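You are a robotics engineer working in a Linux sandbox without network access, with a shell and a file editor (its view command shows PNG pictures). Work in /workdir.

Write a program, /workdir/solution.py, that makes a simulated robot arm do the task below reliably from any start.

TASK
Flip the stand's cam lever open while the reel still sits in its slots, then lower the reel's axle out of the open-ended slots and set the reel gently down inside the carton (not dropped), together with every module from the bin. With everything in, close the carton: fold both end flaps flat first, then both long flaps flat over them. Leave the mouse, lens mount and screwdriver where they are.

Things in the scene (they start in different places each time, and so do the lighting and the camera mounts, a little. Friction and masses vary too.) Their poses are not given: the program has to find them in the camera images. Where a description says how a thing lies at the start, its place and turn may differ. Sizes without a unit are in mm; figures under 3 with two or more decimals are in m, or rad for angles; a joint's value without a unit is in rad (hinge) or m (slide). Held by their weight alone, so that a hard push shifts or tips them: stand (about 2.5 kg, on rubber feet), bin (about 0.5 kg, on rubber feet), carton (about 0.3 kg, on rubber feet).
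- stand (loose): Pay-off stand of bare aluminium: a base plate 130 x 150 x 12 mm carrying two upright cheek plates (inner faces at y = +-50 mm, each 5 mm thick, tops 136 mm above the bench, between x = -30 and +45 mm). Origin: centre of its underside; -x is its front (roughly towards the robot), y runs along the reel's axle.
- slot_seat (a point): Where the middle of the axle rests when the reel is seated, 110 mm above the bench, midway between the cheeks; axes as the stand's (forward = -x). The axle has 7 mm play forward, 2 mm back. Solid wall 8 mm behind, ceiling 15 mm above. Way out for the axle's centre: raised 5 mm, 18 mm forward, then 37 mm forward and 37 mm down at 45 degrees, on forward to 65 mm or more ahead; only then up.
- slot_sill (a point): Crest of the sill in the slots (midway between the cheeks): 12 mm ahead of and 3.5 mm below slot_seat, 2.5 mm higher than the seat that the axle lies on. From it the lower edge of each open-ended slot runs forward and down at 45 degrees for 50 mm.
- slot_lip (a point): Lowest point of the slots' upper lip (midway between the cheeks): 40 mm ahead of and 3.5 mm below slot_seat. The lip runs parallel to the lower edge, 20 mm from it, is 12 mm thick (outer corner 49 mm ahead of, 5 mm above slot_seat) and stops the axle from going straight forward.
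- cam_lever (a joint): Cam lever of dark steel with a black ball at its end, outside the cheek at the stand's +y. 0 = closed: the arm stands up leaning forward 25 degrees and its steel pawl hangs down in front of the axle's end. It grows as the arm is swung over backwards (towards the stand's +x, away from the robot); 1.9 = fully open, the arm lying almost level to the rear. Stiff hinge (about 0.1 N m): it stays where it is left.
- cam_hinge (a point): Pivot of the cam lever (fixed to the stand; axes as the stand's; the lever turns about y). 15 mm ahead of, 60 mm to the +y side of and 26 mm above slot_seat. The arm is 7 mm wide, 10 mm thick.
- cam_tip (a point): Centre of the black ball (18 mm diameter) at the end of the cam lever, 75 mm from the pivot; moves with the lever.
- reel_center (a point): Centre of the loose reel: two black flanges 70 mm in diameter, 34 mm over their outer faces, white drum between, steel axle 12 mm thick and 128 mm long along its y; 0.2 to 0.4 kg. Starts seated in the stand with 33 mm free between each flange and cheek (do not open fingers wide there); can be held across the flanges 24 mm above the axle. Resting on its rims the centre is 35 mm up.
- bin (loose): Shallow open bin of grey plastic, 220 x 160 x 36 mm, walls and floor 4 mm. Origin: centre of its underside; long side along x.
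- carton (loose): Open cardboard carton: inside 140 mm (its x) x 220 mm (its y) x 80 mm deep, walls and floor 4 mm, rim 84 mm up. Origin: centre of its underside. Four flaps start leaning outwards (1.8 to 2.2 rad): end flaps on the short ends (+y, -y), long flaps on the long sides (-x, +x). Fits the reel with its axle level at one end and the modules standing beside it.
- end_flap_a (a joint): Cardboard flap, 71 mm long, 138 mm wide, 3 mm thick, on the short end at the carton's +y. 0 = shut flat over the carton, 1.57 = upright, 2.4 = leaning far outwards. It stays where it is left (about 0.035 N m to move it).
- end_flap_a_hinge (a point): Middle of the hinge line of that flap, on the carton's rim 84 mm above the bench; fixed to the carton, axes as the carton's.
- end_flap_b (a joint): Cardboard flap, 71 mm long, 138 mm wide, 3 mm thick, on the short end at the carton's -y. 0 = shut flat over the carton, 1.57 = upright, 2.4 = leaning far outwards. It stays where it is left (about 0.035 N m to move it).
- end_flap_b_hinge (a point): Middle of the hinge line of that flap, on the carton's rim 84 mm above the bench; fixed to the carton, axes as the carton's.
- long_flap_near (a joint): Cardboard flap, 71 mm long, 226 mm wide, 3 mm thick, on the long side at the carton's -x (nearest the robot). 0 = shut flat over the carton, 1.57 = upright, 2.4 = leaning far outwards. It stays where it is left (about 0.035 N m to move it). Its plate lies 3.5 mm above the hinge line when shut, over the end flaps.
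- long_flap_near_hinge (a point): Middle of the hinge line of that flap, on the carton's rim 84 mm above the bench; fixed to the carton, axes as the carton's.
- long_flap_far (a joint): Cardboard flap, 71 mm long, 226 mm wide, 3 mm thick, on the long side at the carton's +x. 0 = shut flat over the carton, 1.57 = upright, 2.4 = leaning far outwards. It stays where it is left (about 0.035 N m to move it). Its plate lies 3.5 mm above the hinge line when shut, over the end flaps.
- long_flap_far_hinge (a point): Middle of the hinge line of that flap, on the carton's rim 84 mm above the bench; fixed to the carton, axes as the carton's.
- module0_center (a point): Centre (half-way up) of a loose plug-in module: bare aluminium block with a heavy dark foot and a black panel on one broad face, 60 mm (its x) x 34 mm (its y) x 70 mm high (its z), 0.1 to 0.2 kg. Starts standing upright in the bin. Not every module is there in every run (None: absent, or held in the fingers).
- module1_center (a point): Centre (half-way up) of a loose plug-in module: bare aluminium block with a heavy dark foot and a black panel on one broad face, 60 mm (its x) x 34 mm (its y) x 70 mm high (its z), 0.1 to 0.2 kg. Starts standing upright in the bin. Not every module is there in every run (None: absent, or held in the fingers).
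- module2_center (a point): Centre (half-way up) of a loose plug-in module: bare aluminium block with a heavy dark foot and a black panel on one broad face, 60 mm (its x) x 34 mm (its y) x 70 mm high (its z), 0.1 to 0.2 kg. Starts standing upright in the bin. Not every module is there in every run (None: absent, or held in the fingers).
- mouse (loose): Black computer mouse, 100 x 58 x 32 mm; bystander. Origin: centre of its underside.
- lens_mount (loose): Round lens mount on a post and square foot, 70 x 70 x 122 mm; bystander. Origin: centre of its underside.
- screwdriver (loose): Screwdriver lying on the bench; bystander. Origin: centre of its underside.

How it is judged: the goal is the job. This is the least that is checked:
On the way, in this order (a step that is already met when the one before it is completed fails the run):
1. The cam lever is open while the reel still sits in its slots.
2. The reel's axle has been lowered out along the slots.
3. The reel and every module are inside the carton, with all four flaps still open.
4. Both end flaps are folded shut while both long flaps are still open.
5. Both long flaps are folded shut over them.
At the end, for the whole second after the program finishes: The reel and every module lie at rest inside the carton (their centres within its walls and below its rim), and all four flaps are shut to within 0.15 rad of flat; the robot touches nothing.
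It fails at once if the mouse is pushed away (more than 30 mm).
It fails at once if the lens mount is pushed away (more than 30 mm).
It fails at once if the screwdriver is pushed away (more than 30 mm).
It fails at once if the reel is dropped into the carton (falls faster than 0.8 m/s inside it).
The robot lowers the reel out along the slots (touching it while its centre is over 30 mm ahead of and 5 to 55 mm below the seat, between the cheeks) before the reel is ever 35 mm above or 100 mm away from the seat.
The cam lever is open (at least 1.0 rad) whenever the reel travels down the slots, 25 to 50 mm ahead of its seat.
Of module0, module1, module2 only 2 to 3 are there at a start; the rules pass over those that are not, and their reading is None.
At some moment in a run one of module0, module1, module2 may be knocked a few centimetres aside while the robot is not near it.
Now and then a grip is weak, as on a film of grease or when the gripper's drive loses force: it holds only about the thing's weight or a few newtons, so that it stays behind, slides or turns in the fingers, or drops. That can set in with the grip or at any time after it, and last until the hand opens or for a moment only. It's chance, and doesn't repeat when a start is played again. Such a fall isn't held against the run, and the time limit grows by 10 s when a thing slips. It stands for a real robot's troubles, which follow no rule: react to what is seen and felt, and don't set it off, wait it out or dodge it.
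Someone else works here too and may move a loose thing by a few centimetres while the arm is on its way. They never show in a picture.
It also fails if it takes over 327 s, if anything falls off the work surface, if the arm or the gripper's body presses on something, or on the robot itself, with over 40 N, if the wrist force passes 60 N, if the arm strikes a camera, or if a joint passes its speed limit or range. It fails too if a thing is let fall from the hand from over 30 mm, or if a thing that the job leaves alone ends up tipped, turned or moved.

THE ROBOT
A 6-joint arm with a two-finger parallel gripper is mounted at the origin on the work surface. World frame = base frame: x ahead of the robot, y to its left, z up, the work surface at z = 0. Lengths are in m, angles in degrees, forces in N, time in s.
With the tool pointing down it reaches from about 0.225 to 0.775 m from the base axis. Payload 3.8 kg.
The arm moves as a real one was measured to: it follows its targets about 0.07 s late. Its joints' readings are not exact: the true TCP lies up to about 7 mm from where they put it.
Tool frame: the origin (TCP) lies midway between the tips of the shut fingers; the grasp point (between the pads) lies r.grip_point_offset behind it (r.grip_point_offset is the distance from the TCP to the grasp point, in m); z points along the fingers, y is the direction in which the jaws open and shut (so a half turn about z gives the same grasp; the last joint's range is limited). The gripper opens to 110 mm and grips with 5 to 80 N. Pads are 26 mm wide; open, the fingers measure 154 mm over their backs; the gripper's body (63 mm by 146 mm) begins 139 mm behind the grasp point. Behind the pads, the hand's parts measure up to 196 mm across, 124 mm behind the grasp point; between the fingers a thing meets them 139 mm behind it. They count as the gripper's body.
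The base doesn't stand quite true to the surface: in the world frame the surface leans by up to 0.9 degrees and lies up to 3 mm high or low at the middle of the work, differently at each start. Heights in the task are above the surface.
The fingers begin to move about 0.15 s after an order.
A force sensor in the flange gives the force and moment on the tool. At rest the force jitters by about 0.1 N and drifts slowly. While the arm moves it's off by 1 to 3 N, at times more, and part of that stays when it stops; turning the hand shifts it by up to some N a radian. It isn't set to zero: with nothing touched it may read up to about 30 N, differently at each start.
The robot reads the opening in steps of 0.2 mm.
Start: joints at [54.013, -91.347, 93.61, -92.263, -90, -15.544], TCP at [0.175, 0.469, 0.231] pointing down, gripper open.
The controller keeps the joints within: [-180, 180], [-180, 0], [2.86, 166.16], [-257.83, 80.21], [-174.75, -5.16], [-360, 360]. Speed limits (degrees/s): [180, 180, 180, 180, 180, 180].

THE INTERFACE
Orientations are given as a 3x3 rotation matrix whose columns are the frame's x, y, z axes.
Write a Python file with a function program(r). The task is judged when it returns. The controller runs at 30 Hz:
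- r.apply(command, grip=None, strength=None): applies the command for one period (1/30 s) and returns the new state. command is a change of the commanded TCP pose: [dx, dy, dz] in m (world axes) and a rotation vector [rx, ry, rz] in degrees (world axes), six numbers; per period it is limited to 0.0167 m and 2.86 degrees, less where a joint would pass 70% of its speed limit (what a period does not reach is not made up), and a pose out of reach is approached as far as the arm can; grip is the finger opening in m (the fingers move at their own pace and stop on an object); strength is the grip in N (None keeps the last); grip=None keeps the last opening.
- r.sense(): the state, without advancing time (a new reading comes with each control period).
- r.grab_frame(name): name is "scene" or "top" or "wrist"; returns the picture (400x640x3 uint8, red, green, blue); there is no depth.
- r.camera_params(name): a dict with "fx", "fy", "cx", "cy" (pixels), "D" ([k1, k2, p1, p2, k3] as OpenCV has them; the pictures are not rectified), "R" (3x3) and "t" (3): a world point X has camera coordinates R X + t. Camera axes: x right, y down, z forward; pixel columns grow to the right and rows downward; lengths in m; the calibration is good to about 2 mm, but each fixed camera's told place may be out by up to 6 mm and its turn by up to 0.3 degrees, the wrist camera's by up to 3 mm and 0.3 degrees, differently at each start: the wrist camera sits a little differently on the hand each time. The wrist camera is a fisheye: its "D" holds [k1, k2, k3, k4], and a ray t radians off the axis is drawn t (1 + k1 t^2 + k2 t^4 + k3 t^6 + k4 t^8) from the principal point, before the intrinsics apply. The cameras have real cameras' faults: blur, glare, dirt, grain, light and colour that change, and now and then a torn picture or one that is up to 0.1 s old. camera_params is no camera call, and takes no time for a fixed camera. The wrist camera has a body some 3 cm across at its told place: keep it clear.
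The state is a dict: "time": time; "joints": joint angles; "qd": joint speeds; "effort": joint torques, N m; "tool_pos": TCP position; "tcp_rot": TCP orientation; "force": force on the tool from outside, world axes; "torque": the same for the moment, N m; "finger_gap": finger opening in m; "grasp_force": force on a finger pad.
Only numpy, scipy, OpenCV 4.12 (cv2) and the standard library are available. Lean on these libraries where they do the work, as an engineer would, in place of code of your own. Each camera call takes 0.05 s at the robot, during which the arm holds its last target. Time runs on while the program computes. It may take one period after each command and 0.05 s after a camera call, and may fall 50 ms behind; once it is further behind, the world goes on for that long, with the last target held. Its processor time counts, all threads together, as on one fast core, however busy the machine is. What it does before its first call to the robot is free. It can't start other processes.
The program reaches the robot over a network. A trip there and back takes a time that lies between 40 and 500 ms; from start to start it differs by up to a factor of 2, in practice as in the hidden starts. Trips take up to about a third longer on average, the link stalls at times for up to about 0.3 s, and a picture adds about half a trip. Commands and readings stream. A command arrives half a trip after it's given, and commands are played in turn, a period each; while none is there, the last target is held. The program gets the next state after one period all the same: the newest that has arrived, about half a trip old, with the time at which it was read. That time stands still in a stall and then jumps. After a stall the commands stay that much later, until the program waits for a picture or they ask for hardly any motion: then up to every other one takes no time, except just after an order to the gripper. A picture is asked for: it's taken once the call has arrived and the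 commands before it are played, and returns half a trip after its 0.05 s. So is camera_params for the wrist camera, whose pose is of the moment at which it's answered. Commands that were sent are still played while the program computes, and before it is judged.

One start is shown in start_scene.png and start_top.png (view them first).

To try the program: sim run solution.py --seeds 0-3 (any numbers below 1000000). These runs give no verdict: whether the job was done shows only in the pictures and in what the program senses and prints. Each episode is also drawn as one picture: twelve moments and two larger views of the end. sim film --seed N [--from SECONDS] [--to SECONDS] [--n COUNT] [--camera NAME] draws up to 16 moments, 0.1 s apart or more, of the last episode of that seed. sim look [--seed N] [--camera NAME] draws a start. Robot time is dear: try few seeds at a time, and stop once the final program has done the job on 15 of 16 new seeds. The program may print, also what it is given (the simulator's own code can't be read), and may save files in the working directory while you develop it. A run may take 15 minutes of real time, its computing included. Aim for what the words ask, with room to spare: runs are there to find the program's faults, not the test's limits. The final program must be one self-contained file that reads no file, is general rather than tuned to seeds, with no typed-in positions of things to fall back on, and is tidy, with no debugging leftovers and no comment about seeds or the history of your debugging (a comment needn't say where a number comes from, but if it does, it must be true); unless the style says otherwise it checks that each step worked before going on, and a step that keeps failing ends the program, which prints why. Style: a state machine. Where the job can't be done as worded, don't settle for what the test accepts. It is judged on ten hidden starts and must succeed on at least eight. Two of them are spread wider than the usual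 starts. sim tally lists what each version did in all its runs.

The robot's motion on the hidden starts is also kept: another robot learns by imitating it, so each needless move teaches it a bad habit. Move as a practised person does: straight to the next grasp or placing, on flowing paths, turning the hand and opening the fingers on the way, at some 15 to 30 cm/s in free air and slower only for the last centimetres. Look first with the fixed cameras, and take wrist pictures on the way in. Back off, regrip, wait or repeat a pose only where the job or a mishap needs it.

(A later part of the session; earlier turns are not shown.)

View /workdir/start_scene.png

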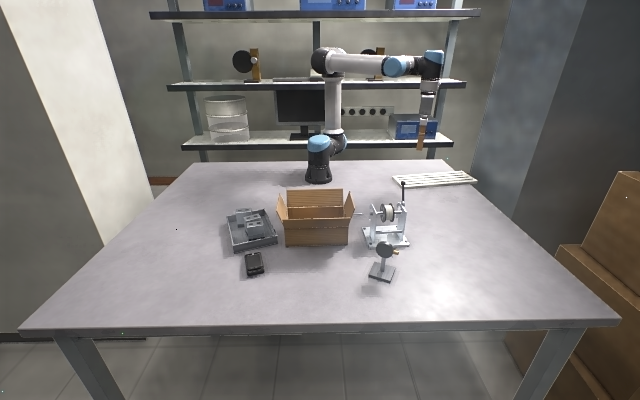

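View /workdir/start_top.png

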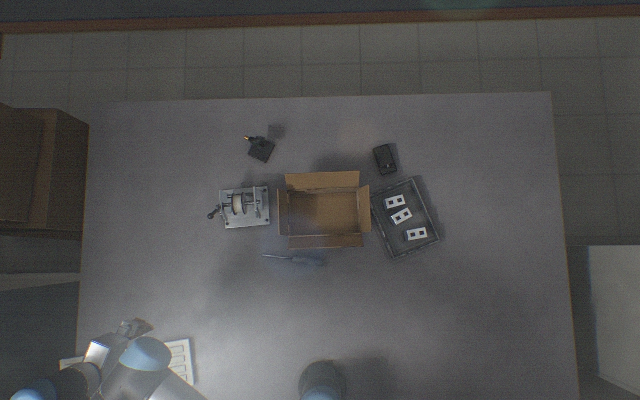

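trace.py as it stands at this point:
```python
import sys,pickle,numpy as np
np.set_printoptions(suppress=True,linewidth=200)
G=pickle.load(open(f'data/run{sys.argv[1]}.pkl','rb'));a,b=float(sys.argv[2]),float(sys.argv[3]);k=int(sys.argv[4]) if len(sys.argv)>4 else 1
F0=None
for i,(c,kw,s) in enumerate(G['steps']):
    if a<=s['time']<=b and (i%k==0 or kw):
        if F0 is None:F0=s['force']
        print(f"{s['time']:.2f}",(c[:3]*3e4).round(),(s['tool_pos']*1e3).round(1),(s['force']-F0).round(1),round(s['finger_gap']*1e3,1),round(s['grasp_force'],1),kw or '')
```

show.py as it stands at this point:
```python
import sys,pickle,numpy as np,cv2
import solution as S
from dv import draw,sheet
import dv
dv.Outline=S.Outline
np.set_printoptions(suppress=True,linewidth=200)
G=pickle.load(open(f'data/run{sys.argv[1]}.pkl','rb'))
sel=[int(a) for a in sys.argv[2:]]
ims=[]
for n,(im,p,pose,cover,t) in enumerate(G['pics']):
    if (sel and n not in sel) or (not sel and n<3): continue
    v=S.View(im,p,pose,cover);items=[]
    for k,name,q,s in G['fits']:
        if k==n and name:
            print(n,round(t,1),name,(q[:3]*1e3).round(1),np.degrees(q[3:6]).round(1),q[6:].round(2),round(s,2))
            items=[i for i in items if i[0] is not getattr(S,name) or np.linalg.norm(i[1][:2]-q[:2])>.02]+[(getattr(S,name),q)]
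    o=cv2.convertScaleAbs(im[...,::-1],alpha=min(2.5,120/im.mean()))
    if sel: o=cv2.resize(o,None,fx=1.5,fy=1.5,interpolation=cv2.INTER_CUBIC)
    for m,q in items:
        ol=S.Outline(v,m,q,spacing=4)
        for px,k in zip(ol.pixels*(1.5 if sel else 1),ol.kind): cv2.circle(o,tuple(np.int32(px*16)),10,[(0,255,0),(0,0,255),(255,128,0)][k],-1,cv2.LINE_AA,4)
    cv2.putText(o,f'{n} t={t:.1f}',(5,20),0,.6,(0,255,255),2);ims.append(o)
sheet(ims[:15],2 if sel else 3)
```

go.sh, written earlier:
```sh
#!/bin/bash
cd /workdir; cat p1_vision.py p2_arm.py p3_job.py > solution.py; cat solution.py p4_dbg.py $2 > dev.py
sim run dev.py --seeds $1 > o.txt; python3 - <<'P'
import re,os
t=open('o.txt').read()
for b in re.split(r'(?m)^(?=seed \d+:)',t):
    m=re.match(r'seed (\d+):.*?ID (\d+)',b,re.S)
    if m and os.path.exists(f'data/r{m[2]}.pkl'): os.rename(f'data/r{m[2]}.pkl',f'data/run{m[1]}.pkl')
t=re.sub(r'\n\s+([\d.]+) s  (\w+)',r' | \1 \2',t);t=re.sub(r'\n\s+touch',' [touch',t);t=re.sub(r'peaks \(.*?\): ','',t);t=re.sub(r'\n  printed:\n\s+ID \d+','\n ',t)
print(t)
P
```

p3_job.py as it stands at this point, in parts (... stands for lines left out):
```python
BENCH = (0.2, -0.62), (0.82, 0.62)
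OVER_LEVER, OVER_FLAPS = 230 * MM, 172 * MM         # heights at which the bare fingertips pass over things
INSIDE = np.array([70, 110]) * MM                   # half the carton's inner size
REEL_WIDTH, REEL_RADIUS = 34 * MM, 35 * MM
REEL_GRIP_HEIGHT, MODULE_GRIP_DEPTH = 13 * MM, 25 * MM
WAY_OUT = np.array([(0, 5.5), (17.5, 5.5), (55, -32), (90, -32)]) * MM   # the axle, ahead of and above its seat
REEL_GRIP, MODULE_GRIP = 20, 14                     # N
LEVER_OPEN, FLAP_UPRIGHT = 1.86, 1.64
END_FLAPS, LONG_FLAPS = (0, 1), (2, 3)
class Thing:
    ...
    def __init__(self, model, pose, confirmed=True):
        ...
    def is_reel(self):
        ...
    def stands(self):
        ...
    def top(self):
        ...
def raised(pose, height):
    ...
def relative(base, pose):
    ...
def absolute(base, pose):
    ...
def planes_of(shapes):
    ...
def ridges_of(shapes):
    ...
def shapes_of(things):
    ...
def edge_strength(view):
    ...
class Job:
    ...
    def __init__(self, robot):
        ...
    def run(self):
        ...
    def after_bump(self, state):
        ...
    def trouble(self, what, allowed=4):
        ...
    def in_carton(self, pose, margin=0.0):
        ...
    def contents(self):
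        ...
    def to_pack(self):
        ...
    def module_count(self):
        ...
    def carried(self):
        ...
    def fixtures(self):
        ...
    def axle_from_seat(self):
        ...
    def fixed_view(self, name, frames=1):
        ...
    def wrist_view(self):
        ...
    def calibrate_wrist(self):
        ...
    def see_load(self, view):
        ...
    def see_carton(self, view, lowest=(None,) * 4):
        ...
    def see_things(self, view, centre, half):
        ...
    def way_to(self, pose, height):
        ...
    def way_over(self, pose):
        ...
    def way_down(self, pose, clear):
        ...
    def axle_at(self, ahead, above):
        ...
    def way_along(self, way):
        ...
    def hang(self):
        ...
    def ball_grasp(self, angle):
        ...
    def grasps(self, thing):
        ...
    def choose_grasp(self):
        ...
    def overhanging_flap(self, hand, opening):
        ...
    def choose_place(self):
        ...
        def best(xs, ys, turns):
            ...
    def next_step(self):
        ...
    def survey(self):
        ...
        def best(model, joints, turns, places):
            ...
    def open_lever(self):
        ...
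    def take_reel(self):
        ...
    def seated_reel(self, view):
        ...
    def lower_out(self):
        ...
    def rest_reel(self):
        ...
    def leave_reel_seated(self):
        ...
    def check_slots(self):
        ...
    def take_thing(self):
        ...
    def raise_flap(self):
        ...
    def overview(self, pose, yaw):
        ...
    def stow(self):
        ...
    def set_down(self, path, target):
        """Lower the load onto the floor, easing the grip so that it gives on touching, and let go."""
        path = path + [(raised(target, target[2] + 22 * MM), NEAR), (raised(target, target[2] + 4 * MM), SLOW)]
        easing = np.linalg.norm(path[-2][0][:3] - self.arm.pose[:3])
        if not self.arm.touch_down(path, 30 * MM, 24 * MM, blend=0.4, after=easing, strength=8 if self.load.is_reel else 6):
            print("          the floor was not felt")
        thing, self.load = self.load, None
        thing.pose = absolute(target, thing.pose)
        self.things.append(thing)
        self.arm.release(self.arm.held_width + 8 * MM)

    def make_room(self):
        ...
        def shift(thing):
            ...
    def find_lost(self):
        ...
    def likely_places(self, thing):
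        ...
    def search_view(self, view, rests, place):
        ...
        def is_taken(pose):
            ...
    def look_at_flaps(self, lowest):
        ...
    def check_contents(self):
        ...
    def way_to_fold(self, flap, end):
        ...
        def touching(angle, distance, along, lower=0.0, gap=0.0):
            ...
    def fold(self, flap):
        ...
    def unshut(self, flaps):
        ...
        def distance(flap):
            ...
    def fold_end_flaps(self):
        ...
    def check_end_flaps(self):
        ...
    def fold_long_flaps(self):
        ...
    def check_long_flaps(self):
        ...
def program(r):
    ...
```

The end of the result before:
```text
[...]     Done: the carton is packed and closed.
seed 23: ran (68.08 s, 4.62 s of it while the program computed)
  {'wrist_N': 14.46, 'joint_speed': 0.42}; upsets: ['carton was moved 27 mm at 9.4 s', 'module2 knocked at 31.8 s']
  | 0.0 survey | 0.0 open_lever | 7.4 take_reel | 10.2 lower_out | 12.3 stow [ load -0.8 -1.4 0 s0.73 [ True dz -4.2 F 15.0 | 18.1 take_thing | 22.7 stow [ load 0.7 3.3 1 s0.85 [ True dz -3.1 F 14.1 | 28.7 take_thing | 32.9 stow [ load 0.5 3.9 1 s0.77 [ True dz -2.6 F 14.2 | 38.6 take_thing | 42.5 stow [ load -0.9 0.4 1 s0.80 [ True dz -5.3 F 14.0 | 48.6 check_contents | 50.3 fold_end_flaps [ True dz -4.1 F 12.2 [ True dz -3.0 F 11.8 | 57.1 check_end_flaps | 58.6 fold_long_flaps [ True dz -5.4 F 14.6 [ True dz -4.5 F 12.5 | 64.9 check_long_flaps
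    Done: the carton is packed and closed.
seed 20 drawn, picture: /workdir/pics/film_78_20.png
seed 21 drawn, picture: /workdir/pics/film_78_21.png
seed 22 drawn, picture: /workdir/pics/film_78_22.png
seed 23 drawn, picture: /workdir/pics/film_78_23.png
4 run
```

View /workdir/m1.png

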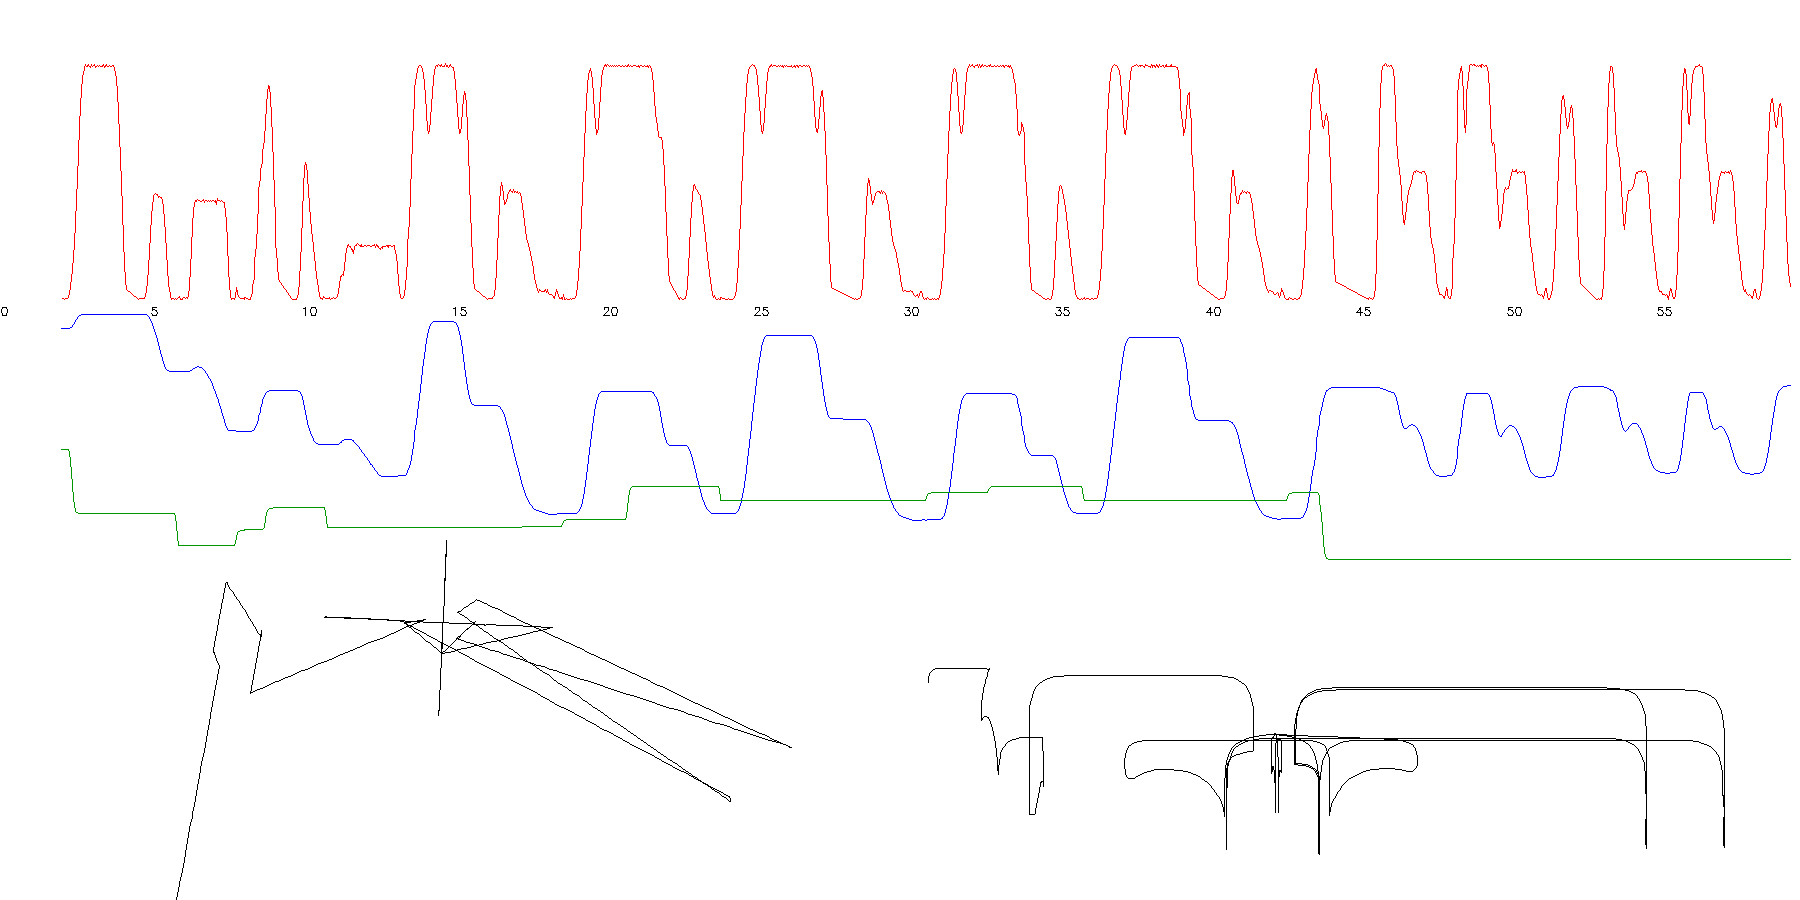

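```bash
cd /workdir && sed -i 's/touch_down(path, 30 \* MM, 24 \* MM/touch_down(path, 30 * MM, 15 * MM/' p3_job.py && sed -i 's/^_SALT.*/_SALT, _WHICH, _WHEN = 1, [3, 3, 2, 4], (60, 135)/' p5_drop.py && ./go.sh 24,25,27,28,30,31 p5_drop.py
```

```text
seed 24: ran (71.4 s, 3.88 s of it while the program computed)
  {'wrist_N': 18.32, 'joint_speed': 0.37}; upsets: ['carton was moved 35 mm at 17.0 s', 'module1 knocked at 28.8 s']
  | 0.0 survey | 0.0 open_lever | 9.5 take_reel | 12.4 lower_out | 14.6 stow [ load -1.2 -1.5 0 s0.58 [ True dz -6.1 F 19.4 | 21.4 take_thing | 26.2 stow [ load -0.6 1.2 1 s0.76 [ DROP#2 31.3 at [537. 117.  49.] [ True dz -3.2 F 14.3 | 32.5 take_thing | 37.0 stow [ load -0.4 2.0 1 s0.80 [ True dz -2.8 F 13.8 | 43.2 take_thing | 47.3 stow [ load -0.7 1.2 1 s0.79 [ True dz -4.6 F 13.9 | 53.4 check_contents | 55.0 fold_end_flaps [ True dz -2.0 F 13.5 [ True dz -1.0 F 14.3 | 61.2 check_end_flaps | 62.8 fold_long_flaps [ True dz -1.9 F 14.0 [ True dz -1.5 F 13.7 | 68.3 check_long_flaps
    Done: the carton is packed and closed.
seed 25: ran (60.64 s, 3.28 s of it while the program computed)
  {'wrist_N': 13.41, 'joint_speed': 0.46}
  | 0.0 survey | 0.0 open_lever | 7.9 take_reel | 10.9 lower_out | 13.0 stow [ load -0.8 -0.7 0 s0.71 [ True dz -4.1 F 14.5 | 19.7 take_thing | 24.3 stow [ load -0.1 3.4 1 s0.76 [ True dz -6.1 F 12.4 | 30.8 take_thing | 35.2 stow [ load -0.1 3.7 1 s0.81 [ DROP#3 40.1 at [ 624. -120.   44.] [ True dz -6.5 F 12.5 | 41.4 check_contents | 43.1 fold_end_flaps [ True dz -1.8 F 9.3 [ True dz -3.8 F 8.8 | 50.0 check_end_flaps | 51.6 fold_long_flaps [ True dz -3.8 F 10.0 [ True dz -3.5 F 8.4 | 57.4 check_long_flaps
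    Done: the carton is packed and closed.
seed 27: ran (60.52 s, 3.38 s of it while the program computed)
  {'wrist_N': 18.0, 'joint_speed': 0.37}; upsets: ['carton was moved 32 mm at 16.3 s']
  | 0.0 survey | 0.0 open_lever | 9.3 take_reel | 12.2 lower_out | 14.3 stow [ load -1.2 -2.2 0 s0.57 [ True dz -5.3 F 19.5 | 20.8 take_thing | 25.4 stow [ load -0.3 0.9 0 s0.75 [ True dz -5.7 F 14.5 | 31.5 take_thing | 35.7 stow [ load 0.5 2.9 0 s0.80 [ DROP#3 39.5 at [521.  90. 137.]
              trouble keeping hold of a thing | 40.5 find_lost | 42.1 check_contents | 43.5 fold_end_flaps [ True dz -0.9 F 14.9 [ True dz -0.2 F 16.3 | 50.2 check_end_flaps | 51.7 fold_long_flaps [ True dz -1.7 F 14.2 [ True dz -1.1 F 12.3 | 57.4 check_long_flaps
    Done: the carton is packed and closed.
seed 28: ran (70.7 s, 7.2 s of it while the program computed)
  {'wrist_N': 14.13, 'joint_speed': 0.5}; upsets: ['module1 knocked at 31.2 s']
  | 0.0 survey | 0.0 open_lever | 7.6 take_reel | 10.5 lower_out | 12.6 stow [ load -1.1 -2.2 0 s0.69 [ True dz -6.6 F 16.2 | 18.9 take_thing | 23.7 stow [ load -0.7 -0.7 0 s0.60 [ True dz -4.5 F 13.8 | 30.0 take_thing | 34.2 stow [ load -1.2 -1.0 1 s0.75 [ True dz -3.7 F 13.5 | 40.1 take_thing | 44.0 stow [ load -13.8 -0.8 20 s0.53
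              trouble seeing into the carton | 46.9 stow [ DROP#4 47.6 at [642.  36. 164.]
              trouble keeping hold of a thing | 48.4 find_lost [ fallen (0.61, array([619.,  70.,  37.]), array([130.,   1., 176.])) | 49.7 check_contents [ fallen (0.51, array([666.,  70.,  13.]), array([ 18.,   0., -90.])) | 52.3 fold_end_flaps [ True dz -1.5 F 10.7 [ True dz -2.1 F 11.7 | 60.1 check_end_flaps | 61.6 fold_long_flaps [ True dz -2.2 F 12.9 [ True dz -1.8 F 12.3 | 67.4 check_long_flaps
    Done: the carton is packed and closed.
seed 30: stopped at 37.93 s: the force at the wrist passed 60 N (37.93 s, 1.8 s of it while the program computed)
  {'wrist_N': 66.82, 'joint_speed': 0.37}
  | 0.0 survey | 0.0 open_lever | 6.8 take_reel | 9.7 lower_out | 11.8 stow [ load -1.4 -1.4 0 s0.60 [ True dz -5.1 F 18.5 | 18.0 take_thing | 22.8 stow [ load -0.3 1.8 0 s0.70 [ True dz -5.1 F 13.4 | 28.8 take_thing | 33.2 stow [ load -0.4 2.2 1 s0.67 [ DROP#3 37.3 at [572. -33. 116.]
seed 31: ran (101.05 s, 6.26 s of it while the program computed)
  {'wrist_N': 18.13, 'joint_speed': 0.47}; upsets: ['carton was moved 18 mm at 17.5 s', 'module2 knocked at 40.9 s']
  | 0.0 survey | 0.0 open_lever | 9.8 take_reel | 12.7 lower_out | 14.8 stow [ load -0.5 -1.5 0 s0.62 [ False dz -15.0 F 0.2
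              the floor was not felt | 22.0 take_thing | 26.8 stow [ DROP#2 29.2 at [644.  81. 154.] [ load -16.2 -56.8 20 s0.54
              trouble keeping hold of a thing | 30.2 find_lost | 31.7 take_thing | 35.1 stow [ load -1.4 -2.2 0 s0.82 [ True dz -6.5 F 12.6 | 39.6 take_thing | 43.5 stow [ load -0.1 -0.2 1 s0.68 [ True dz -4.3 F 11.8 | 49.3 take_thing | 53.6 stow [ load -2.1 -3.2 1 s0.70 | 56.8 make_room
              trouble finding room in the carton [ True dz -4.2 F 12.9 | 61.5 take_thing | 65.8 stow [ load -1.6 -2.3 1 s0.71 [ True dz -5.8 F 12.4 | 70.5 take_thing | 75.7 stow [ load -3.7 0.1 0 s0.80 [ True dz -7.7 F 11.5 | 82.2 check_contents | 84.0 fold_end_flaps [ True dz -2.1 F 11.8 [ True dz -1.7 F 12.8 | 90.2 check_end_flaps | 91.8 fold_long_flaps [ True dz -3.4 F 14.0 [ True dz -2.9 F 14.1 | 98.0 check_long_flaps
    Done: the carton is packed and closed.
seed 24 drawn, picture: /workdir/pics/film_84_24.png
seed 25 drawn, picture: /workdir/pics/film_84_25.png
seed 27 drawn, picture: /workdir/pics/film_84_27.png
seed 28 drawn, picture: /workdir/pics/film_84_28.png
seed 30 drawn, picture: /workdir/pics/film_84_30.png
seed 31 drawn, picture: /workdir/pics/film_84_31.png
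6 run
```

```bash
cd /workdir && python3 trace.py 30 37.0 38; python3 trace.py 31 18.6 22.2 4; python3 show.py 28 | tail -42
```

View /workdir/m0.png

```text
37.00 [  70. -105.  -19.] [554.5  -5.8 138. ] [0. 0. 0.] 59.0 14.0 
37.03 [  76. -114.  -28.] [554.9  -6.3 137.9] [-0.5  0.7  0.2] 59.0 14.0 
37.07 [  74. -111.  -40.] [555.7  -7.3 137.8] [-0.8  0.9 -0.5] 59.0 14.0 
37.10 [ 64. -97. -55.] [556.8  -9.  137.5] [-0.2  1.1  0.1] 59.0 14.0 
37.13 [ 49. -74. -71.] [558.5 -11.5 137.1] [-0.1  1.1  0.1] 59.0 14.0 
37.17 [ 34. -50. -87.] [560.6 -14.6 136.6] [-0.1  0.4 -0.3] 59.0 14.0 
37.20 [  20.  -30. -100.] [563.  -18.1 135.8] [-0.1  0.   0. ] 59.0 14.0 
37.23 [   9.  -14. -111.] [565.4 -21.8 134.6] [ 0.5 -0.6 -0.2] 59.0 14.0 
37.27 [   3.   -5. -117.] [567.7 -25.2 133. ] [ 1.1 -0.8  0.1] 59.0 14.0 
37.30 [   1.   -1. -119.] [569.3 -27.9 131. ] [ 0.8 -1.7 -0.1] 59.0 14.0 {'grip': 0.06704}
37.33 [   0.    0. -120.] [570.7 -29.8 128.7] [ 0.9 -0.7  0.2] 59.0 14.0 
37.37 [   0.    0. -120.] [571.5 -31.3 125.7] [ 0.9 -1.1 -0.2] 59.0 14.0 
37.40 [   0.    0. -120.] [572.2 -32.1 122.4] [ 0.6 -1.3  0.4] 59.0 14.0 
37.43 [   0.    0. -120.] [572.4 -32.6 118.7] [ 0.8 -0.7  0. ] 59.0 14.0 
37.47 [   0.    0. -120.] [572.5 -32.7 114.8] [ 0.2 -0.4 -0.1] 59.0 14.0 
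37.50 [   0.    0. -120.] [572.5 -32.8 110.8] [ 0.2 -0.3  0.1] 59.0 14.0 {'grip': 0.0}
37.53 [   0.    0. -120.] [572.5 -32.8 106.8] [ 0.5 -0.4  0.6] 59.0 14.0 
37.57 [   0.    0. -120.] [572.5 -32.7 102.8] [-0.2 -0.2  2.4] 61.7 0.0 
37.60 [   0.    0. -118.] [572.6 -32.7  98.9] [ 0.5 -0.   2.4] 64.4 0.0 
37.63 [   0.    0. -115.] [572.6 -32.8  94.9] [ 0.1 -0.6  1.8] 65.7 0.0 
37.67 [   0.    0. -109.] [572.6 -32.7  90.9] [-0.2 -0.2  1.7] 66.4 0.0 
37.70 [   0.    0. -101.] [572.6 -32.7  86.9] [-0.4 -0.2  1.7] 66.8 0.0 
37.73 [  0.   0. -91.] [572.6 -32.7  82.9] [ 0.4 -0.6  2.3] 67.0 0.0 
37.77 [  0.   0. -82.] [572.6 -32.7  79. ] [-0.1 -0.8  1.9] 63.9 0.0 {'strength': 6}
37.80 [  0.   0. -73.] [572.6 -32.7  75.2] [ 0.2 -0.3  1.5] 55.4 0.0 
37.83 [  0.   0. -66.] [572.6 -32.7  71.4] [-0.  -0.2  1.7] 44.1 0.0 
37.87 [0. 0. 0.] [572.6 -32.8  67.9] [-2.8  0.2 25.9] 32.0 14.7 
18.68 [-48. -52. -59.] [631.1  13.9 156.6] [0. 0. 0.] 32.4 20.0 
18.81 [ -12.  -13. -113.] [627.9  10.4 154.5] [-0.2  0.   0.2] 32.4 20.0 
18.94 [   0.    0. -120.] [622.7   4.6 145.1] [-1.5 -0.6  0.9] 32.4 20.0 
19.07 [   0.    0. -120.] [621.3   3.1 130. ] [-0.1 -1.4 -0.6] 32.4 20.0 
19.21 [   0.    0. -113.] [621.2   3.2 113.9] [-0.4 -1.3  0.3] 32.4 20.0 
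19.31 [  0.   0. -87.] [621.2   3.2 101.8] [ 0.2 -0.6 -0.4] 32.4 20.0 {'strength': 8}
19.34 [  0.   0. -78.] [621.2   3.2  97.9] [ 0.1 -0.3  0.1] 32.4 20.0 
19.48 [  0.   0. -58.] [621.1   3.3  83.8] [-0.6 -0.6 -0.6] 33.3 8.0 
19.61 [  0.   0. -33.] [621.1   3.2  74. ] [-0.1 -0.9 -0.8] 33.3 8.0 
19.74 [  0.   0. -11.] [621.1   3.3  66.9] [-0.4 -1.  -0.6] 33.3 8.0 
19.88 [  0.   0. -10.] [621.1   3.3  63.2] [-0.2 -0.8 -0.7] 33.3 8.0 
20.01 [  0.   0. -10.] [621.2   3.2  61.8] [-0.  -0.5 -0.2] 33.3 8.0 
20.14 [  0.   0. -10.] [621.2   3.2  60.5] [ 0.1 -0.6  0. ] 33.3 8.0 
20.27 [  0.   0. -10.] [621.2   3.2  59.1] [-0.3 -0.6  0.2] 33.3 8.0 
20.41 [  0.   0. -10.] [621.2   3.2  57.8] [-0.1 -0.3  0.1] 33.3 8.0 
20.53 [  0.   0. -10.] [621.2   3.2  56.6] [-0.1 -0.5 -0.2] 33.3 8.0 
20.68 [  0.   0. -10.] [621.2   3.3  55.2] [-0.3 -0.2  0. ] 33.3 8.0 
20.81 [  0.   0. -10.] [621.2   3.3  53.8] [-0.4 -0.7  0.1] 33.3 8.0 
20.93 [  0.   0. -10.] [621.2   3.2  52.5] [-0.4 -0.2 -0.1] 33.3 8.0 
21.07 [ 0.  0. -6.] [621.2   3.3  51.1] [-0.1 -0.3 -0.1] 33.3 8.0 
21.21 [ 0.  0. -1.] [621.2   3.2  49.9] [-0.1 -0.7 -0.3] 33.3 8.0 
21.34 [0. 0. 0.] [621.2   3.2  49.3] [-0.5 -0.3 -0.5] 33.3 8.0 
21.48 [0. 0. 0.] [621.2   3.2  49.1] [-0.4 -0.3 -0.1] 33.3 8.0 
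21.57 [0. 0. 0.] [621.2   3.2  49.2] [-0.5 -0.2 -0.1] 33.3 8.0 {'grip': 0.040400000000000005, 'strength': None}
21.61 [0. 0. 0.] [621.2   3.2  49.2] [-0.5 -0.6 -0.2] 33.3 8.0 
21.74 [0. 0. 0.] [621.2   3.2  49.1] [-0.5 -0.4 -0.2] 33.3 8.0 
21.88 [0. 0. 0.] [621.3   3.2  49.3] [-0.6 -0.4  2.3] 38.2 0.0 
22.00 [0. 0. 0.] [621.3   3.2  49.4] [-0.7 -0.5  2.2] 40.3 0.0 
22.14 [ 0.  0. 11.] [621.4   3.2  49.4] [-0.5 -0.5  2.2] 40.3 0.0 
12 49.2 PANEL_UP_MODULE [477.9  35.9  19.6] [346.9   1.2  90.5] [] 0.23
12 49.2 MODULE [682.8  50.2  13.6] [109.6   1.2 -86. ] [] 0.31
12 49.2 MODULE [539.4  37.6  17.8] [ 85.8   0.  -90.1] [] 0.62
12 49.2 MODULE [530.2  46.3  17.7] [266.4  -0.1 -90.1] [] 0.18
12 49.2 MODULE [531.8  56.1  17.8] [262.1   0.  -89.9] [] -0.01
12 49.2 MODULE [655.3  55.7  32.1] [18.3 92.2 -0. ] [] 0.58
12 49.2 MODULE [591.3 175.   30.8] [88.9 89.2  0.7] [] 0.66
12 49.2 MODULE [549.3 147.3  30.9] [242.9  90.    0.3] [] 0.1
12 49.2 MODULE [468.1  73.7  30.7] [163.1  90.2   0.2] [] 0.17
12 49.2 MODULE [619.2  70.   36.5] [130.    0.7 176.3] [] 0.66
12 49.2 MODULE [619.2  70.   36.5] [130.    0.7 176.3] [] 0.66
12 49.2 MODULE [597.  115.   35.8] [110.4   1.  181.1] [] 0.36
12 49.2 MODULE [579.1  25.5  35.9] [ 78.1   0.3 180.1] [] 0.41
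13 52.1 CARTON [636.6  45.   -2.4] [-3.7 -0.4  0.3] [1.9  2.19 2.17 2.15] 0.61
13 52.1 CARTON [636.8  45.1  -2.4] [-3.7 -0.6  0.4] [1.9  2.19 2.17 2.15] 0.61
13 52.1 MODULE [607.   -6.5  35.5] [86.8  0.   0.1] [] 0.62
13 52.1 MODULE [648.6 -36.9  35.8] [85.7  0.1 -0. ] [] 0.51
13 52.1 REEL [629.5 115.1  34.6] [-61.3   0.    0.5] [] 0.51
13 52.1 MODULE [635.4  67.9  37.4] [135.7   0.  176.3] [] 0.29
13 52.1 MODULE [637.2  65.8  37.3] [122.3   0.1 176.3] [] 0.26
13 52.1 MODULE [607.   -6.5  35.5] [86.8  0.   0.1] [] 0.62
13 52.1 MODULE [648.6 -36.9  35.8] [85.7  0.1 -0. ] [] 0.51
13 52.1 MODULE [658.   56.6  35.2] [19.2 -0.4 -0.3] [] 0.3
13 52.1 MODULE [680.  132.4  36.8] [171.9   0.4  -0.5] [] 0.23
13 52.1 MODULE [516.6  75.   36.6] [76.  0.  0.] [] 0.0
13 52.1 MODULE [679.6 110.2  38.8] [25.3 -0.6 -5.3] [] 0.2
13 52.1 PANEL_UP_MODULE [627.4  93.7  18. ] [294.6  -0.2  89.5] [] 0.26
13 52.1 PANEL_UP_MODULE [609.3  62.9  22. ] [198.3  -1.3  96.7] [] 0.22
13 52.1 PANEL_UP_MODULE [597.4  32.6  21.2] [263.2  -0.5  90.8] [] 0.25
13 52.1 PANEL_UP_MODULE [692.5 -43.9  18.6] [355.9  -0.1  89.9] [] 0.55
13 52.1 MODULE [535.6  20.5  19.7] [ 96.9  -0.5 -94. ] [] 0.51
13 52.1 MODULE [662.9  71.9  15.1] [289.1   0.1 -91.4] [] 0.41
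13 52.1 MODULE [665.5  70.1  12.8] [ 18.4   0.3 -89.8] [] 0.54
13 52.1 MODULE [592.6  57.1  19.7] [  7.4   0.8 -90. ] [] 0.17
13 52.1 MODULE [683.5 -37.3  48.1] [ 86.   -0.9 179.1] [] 0.54
13 52.1 MODULE [675.6 125.2  36.7] [  9.1   0.2 180.2] [] 0.33
13 52.1 MODULE [656.4 129.3  37.3] [116.1   2.6 179.4] [] 0.28
13 52.1 MODULE [670.1 131.6  37.7] [ 24.1  -0.9 181.2] [] 0.35
14 61.4 CARTON [636.   44.5  -2.2] [-3.7  0.   0.2] [0.01 0.02 2.18 2.14] 0.69
14 61.4 CARTON [636.2  44.5  -2.2] [-3.7 -0.   0.2] [0.   0.02 2.18 2.14] 0.69
15 68.7 CARTON [635.5  44.6  -1.8] [-3.6  0.1  0.1] [0.   0.02 0.06 0.06] 0.78
15 68.7 CARTON [635.   44.7  -2.4] [-3.7  0.5  0.2] [0.01 0.02 0.07 0.12] 0.79
```

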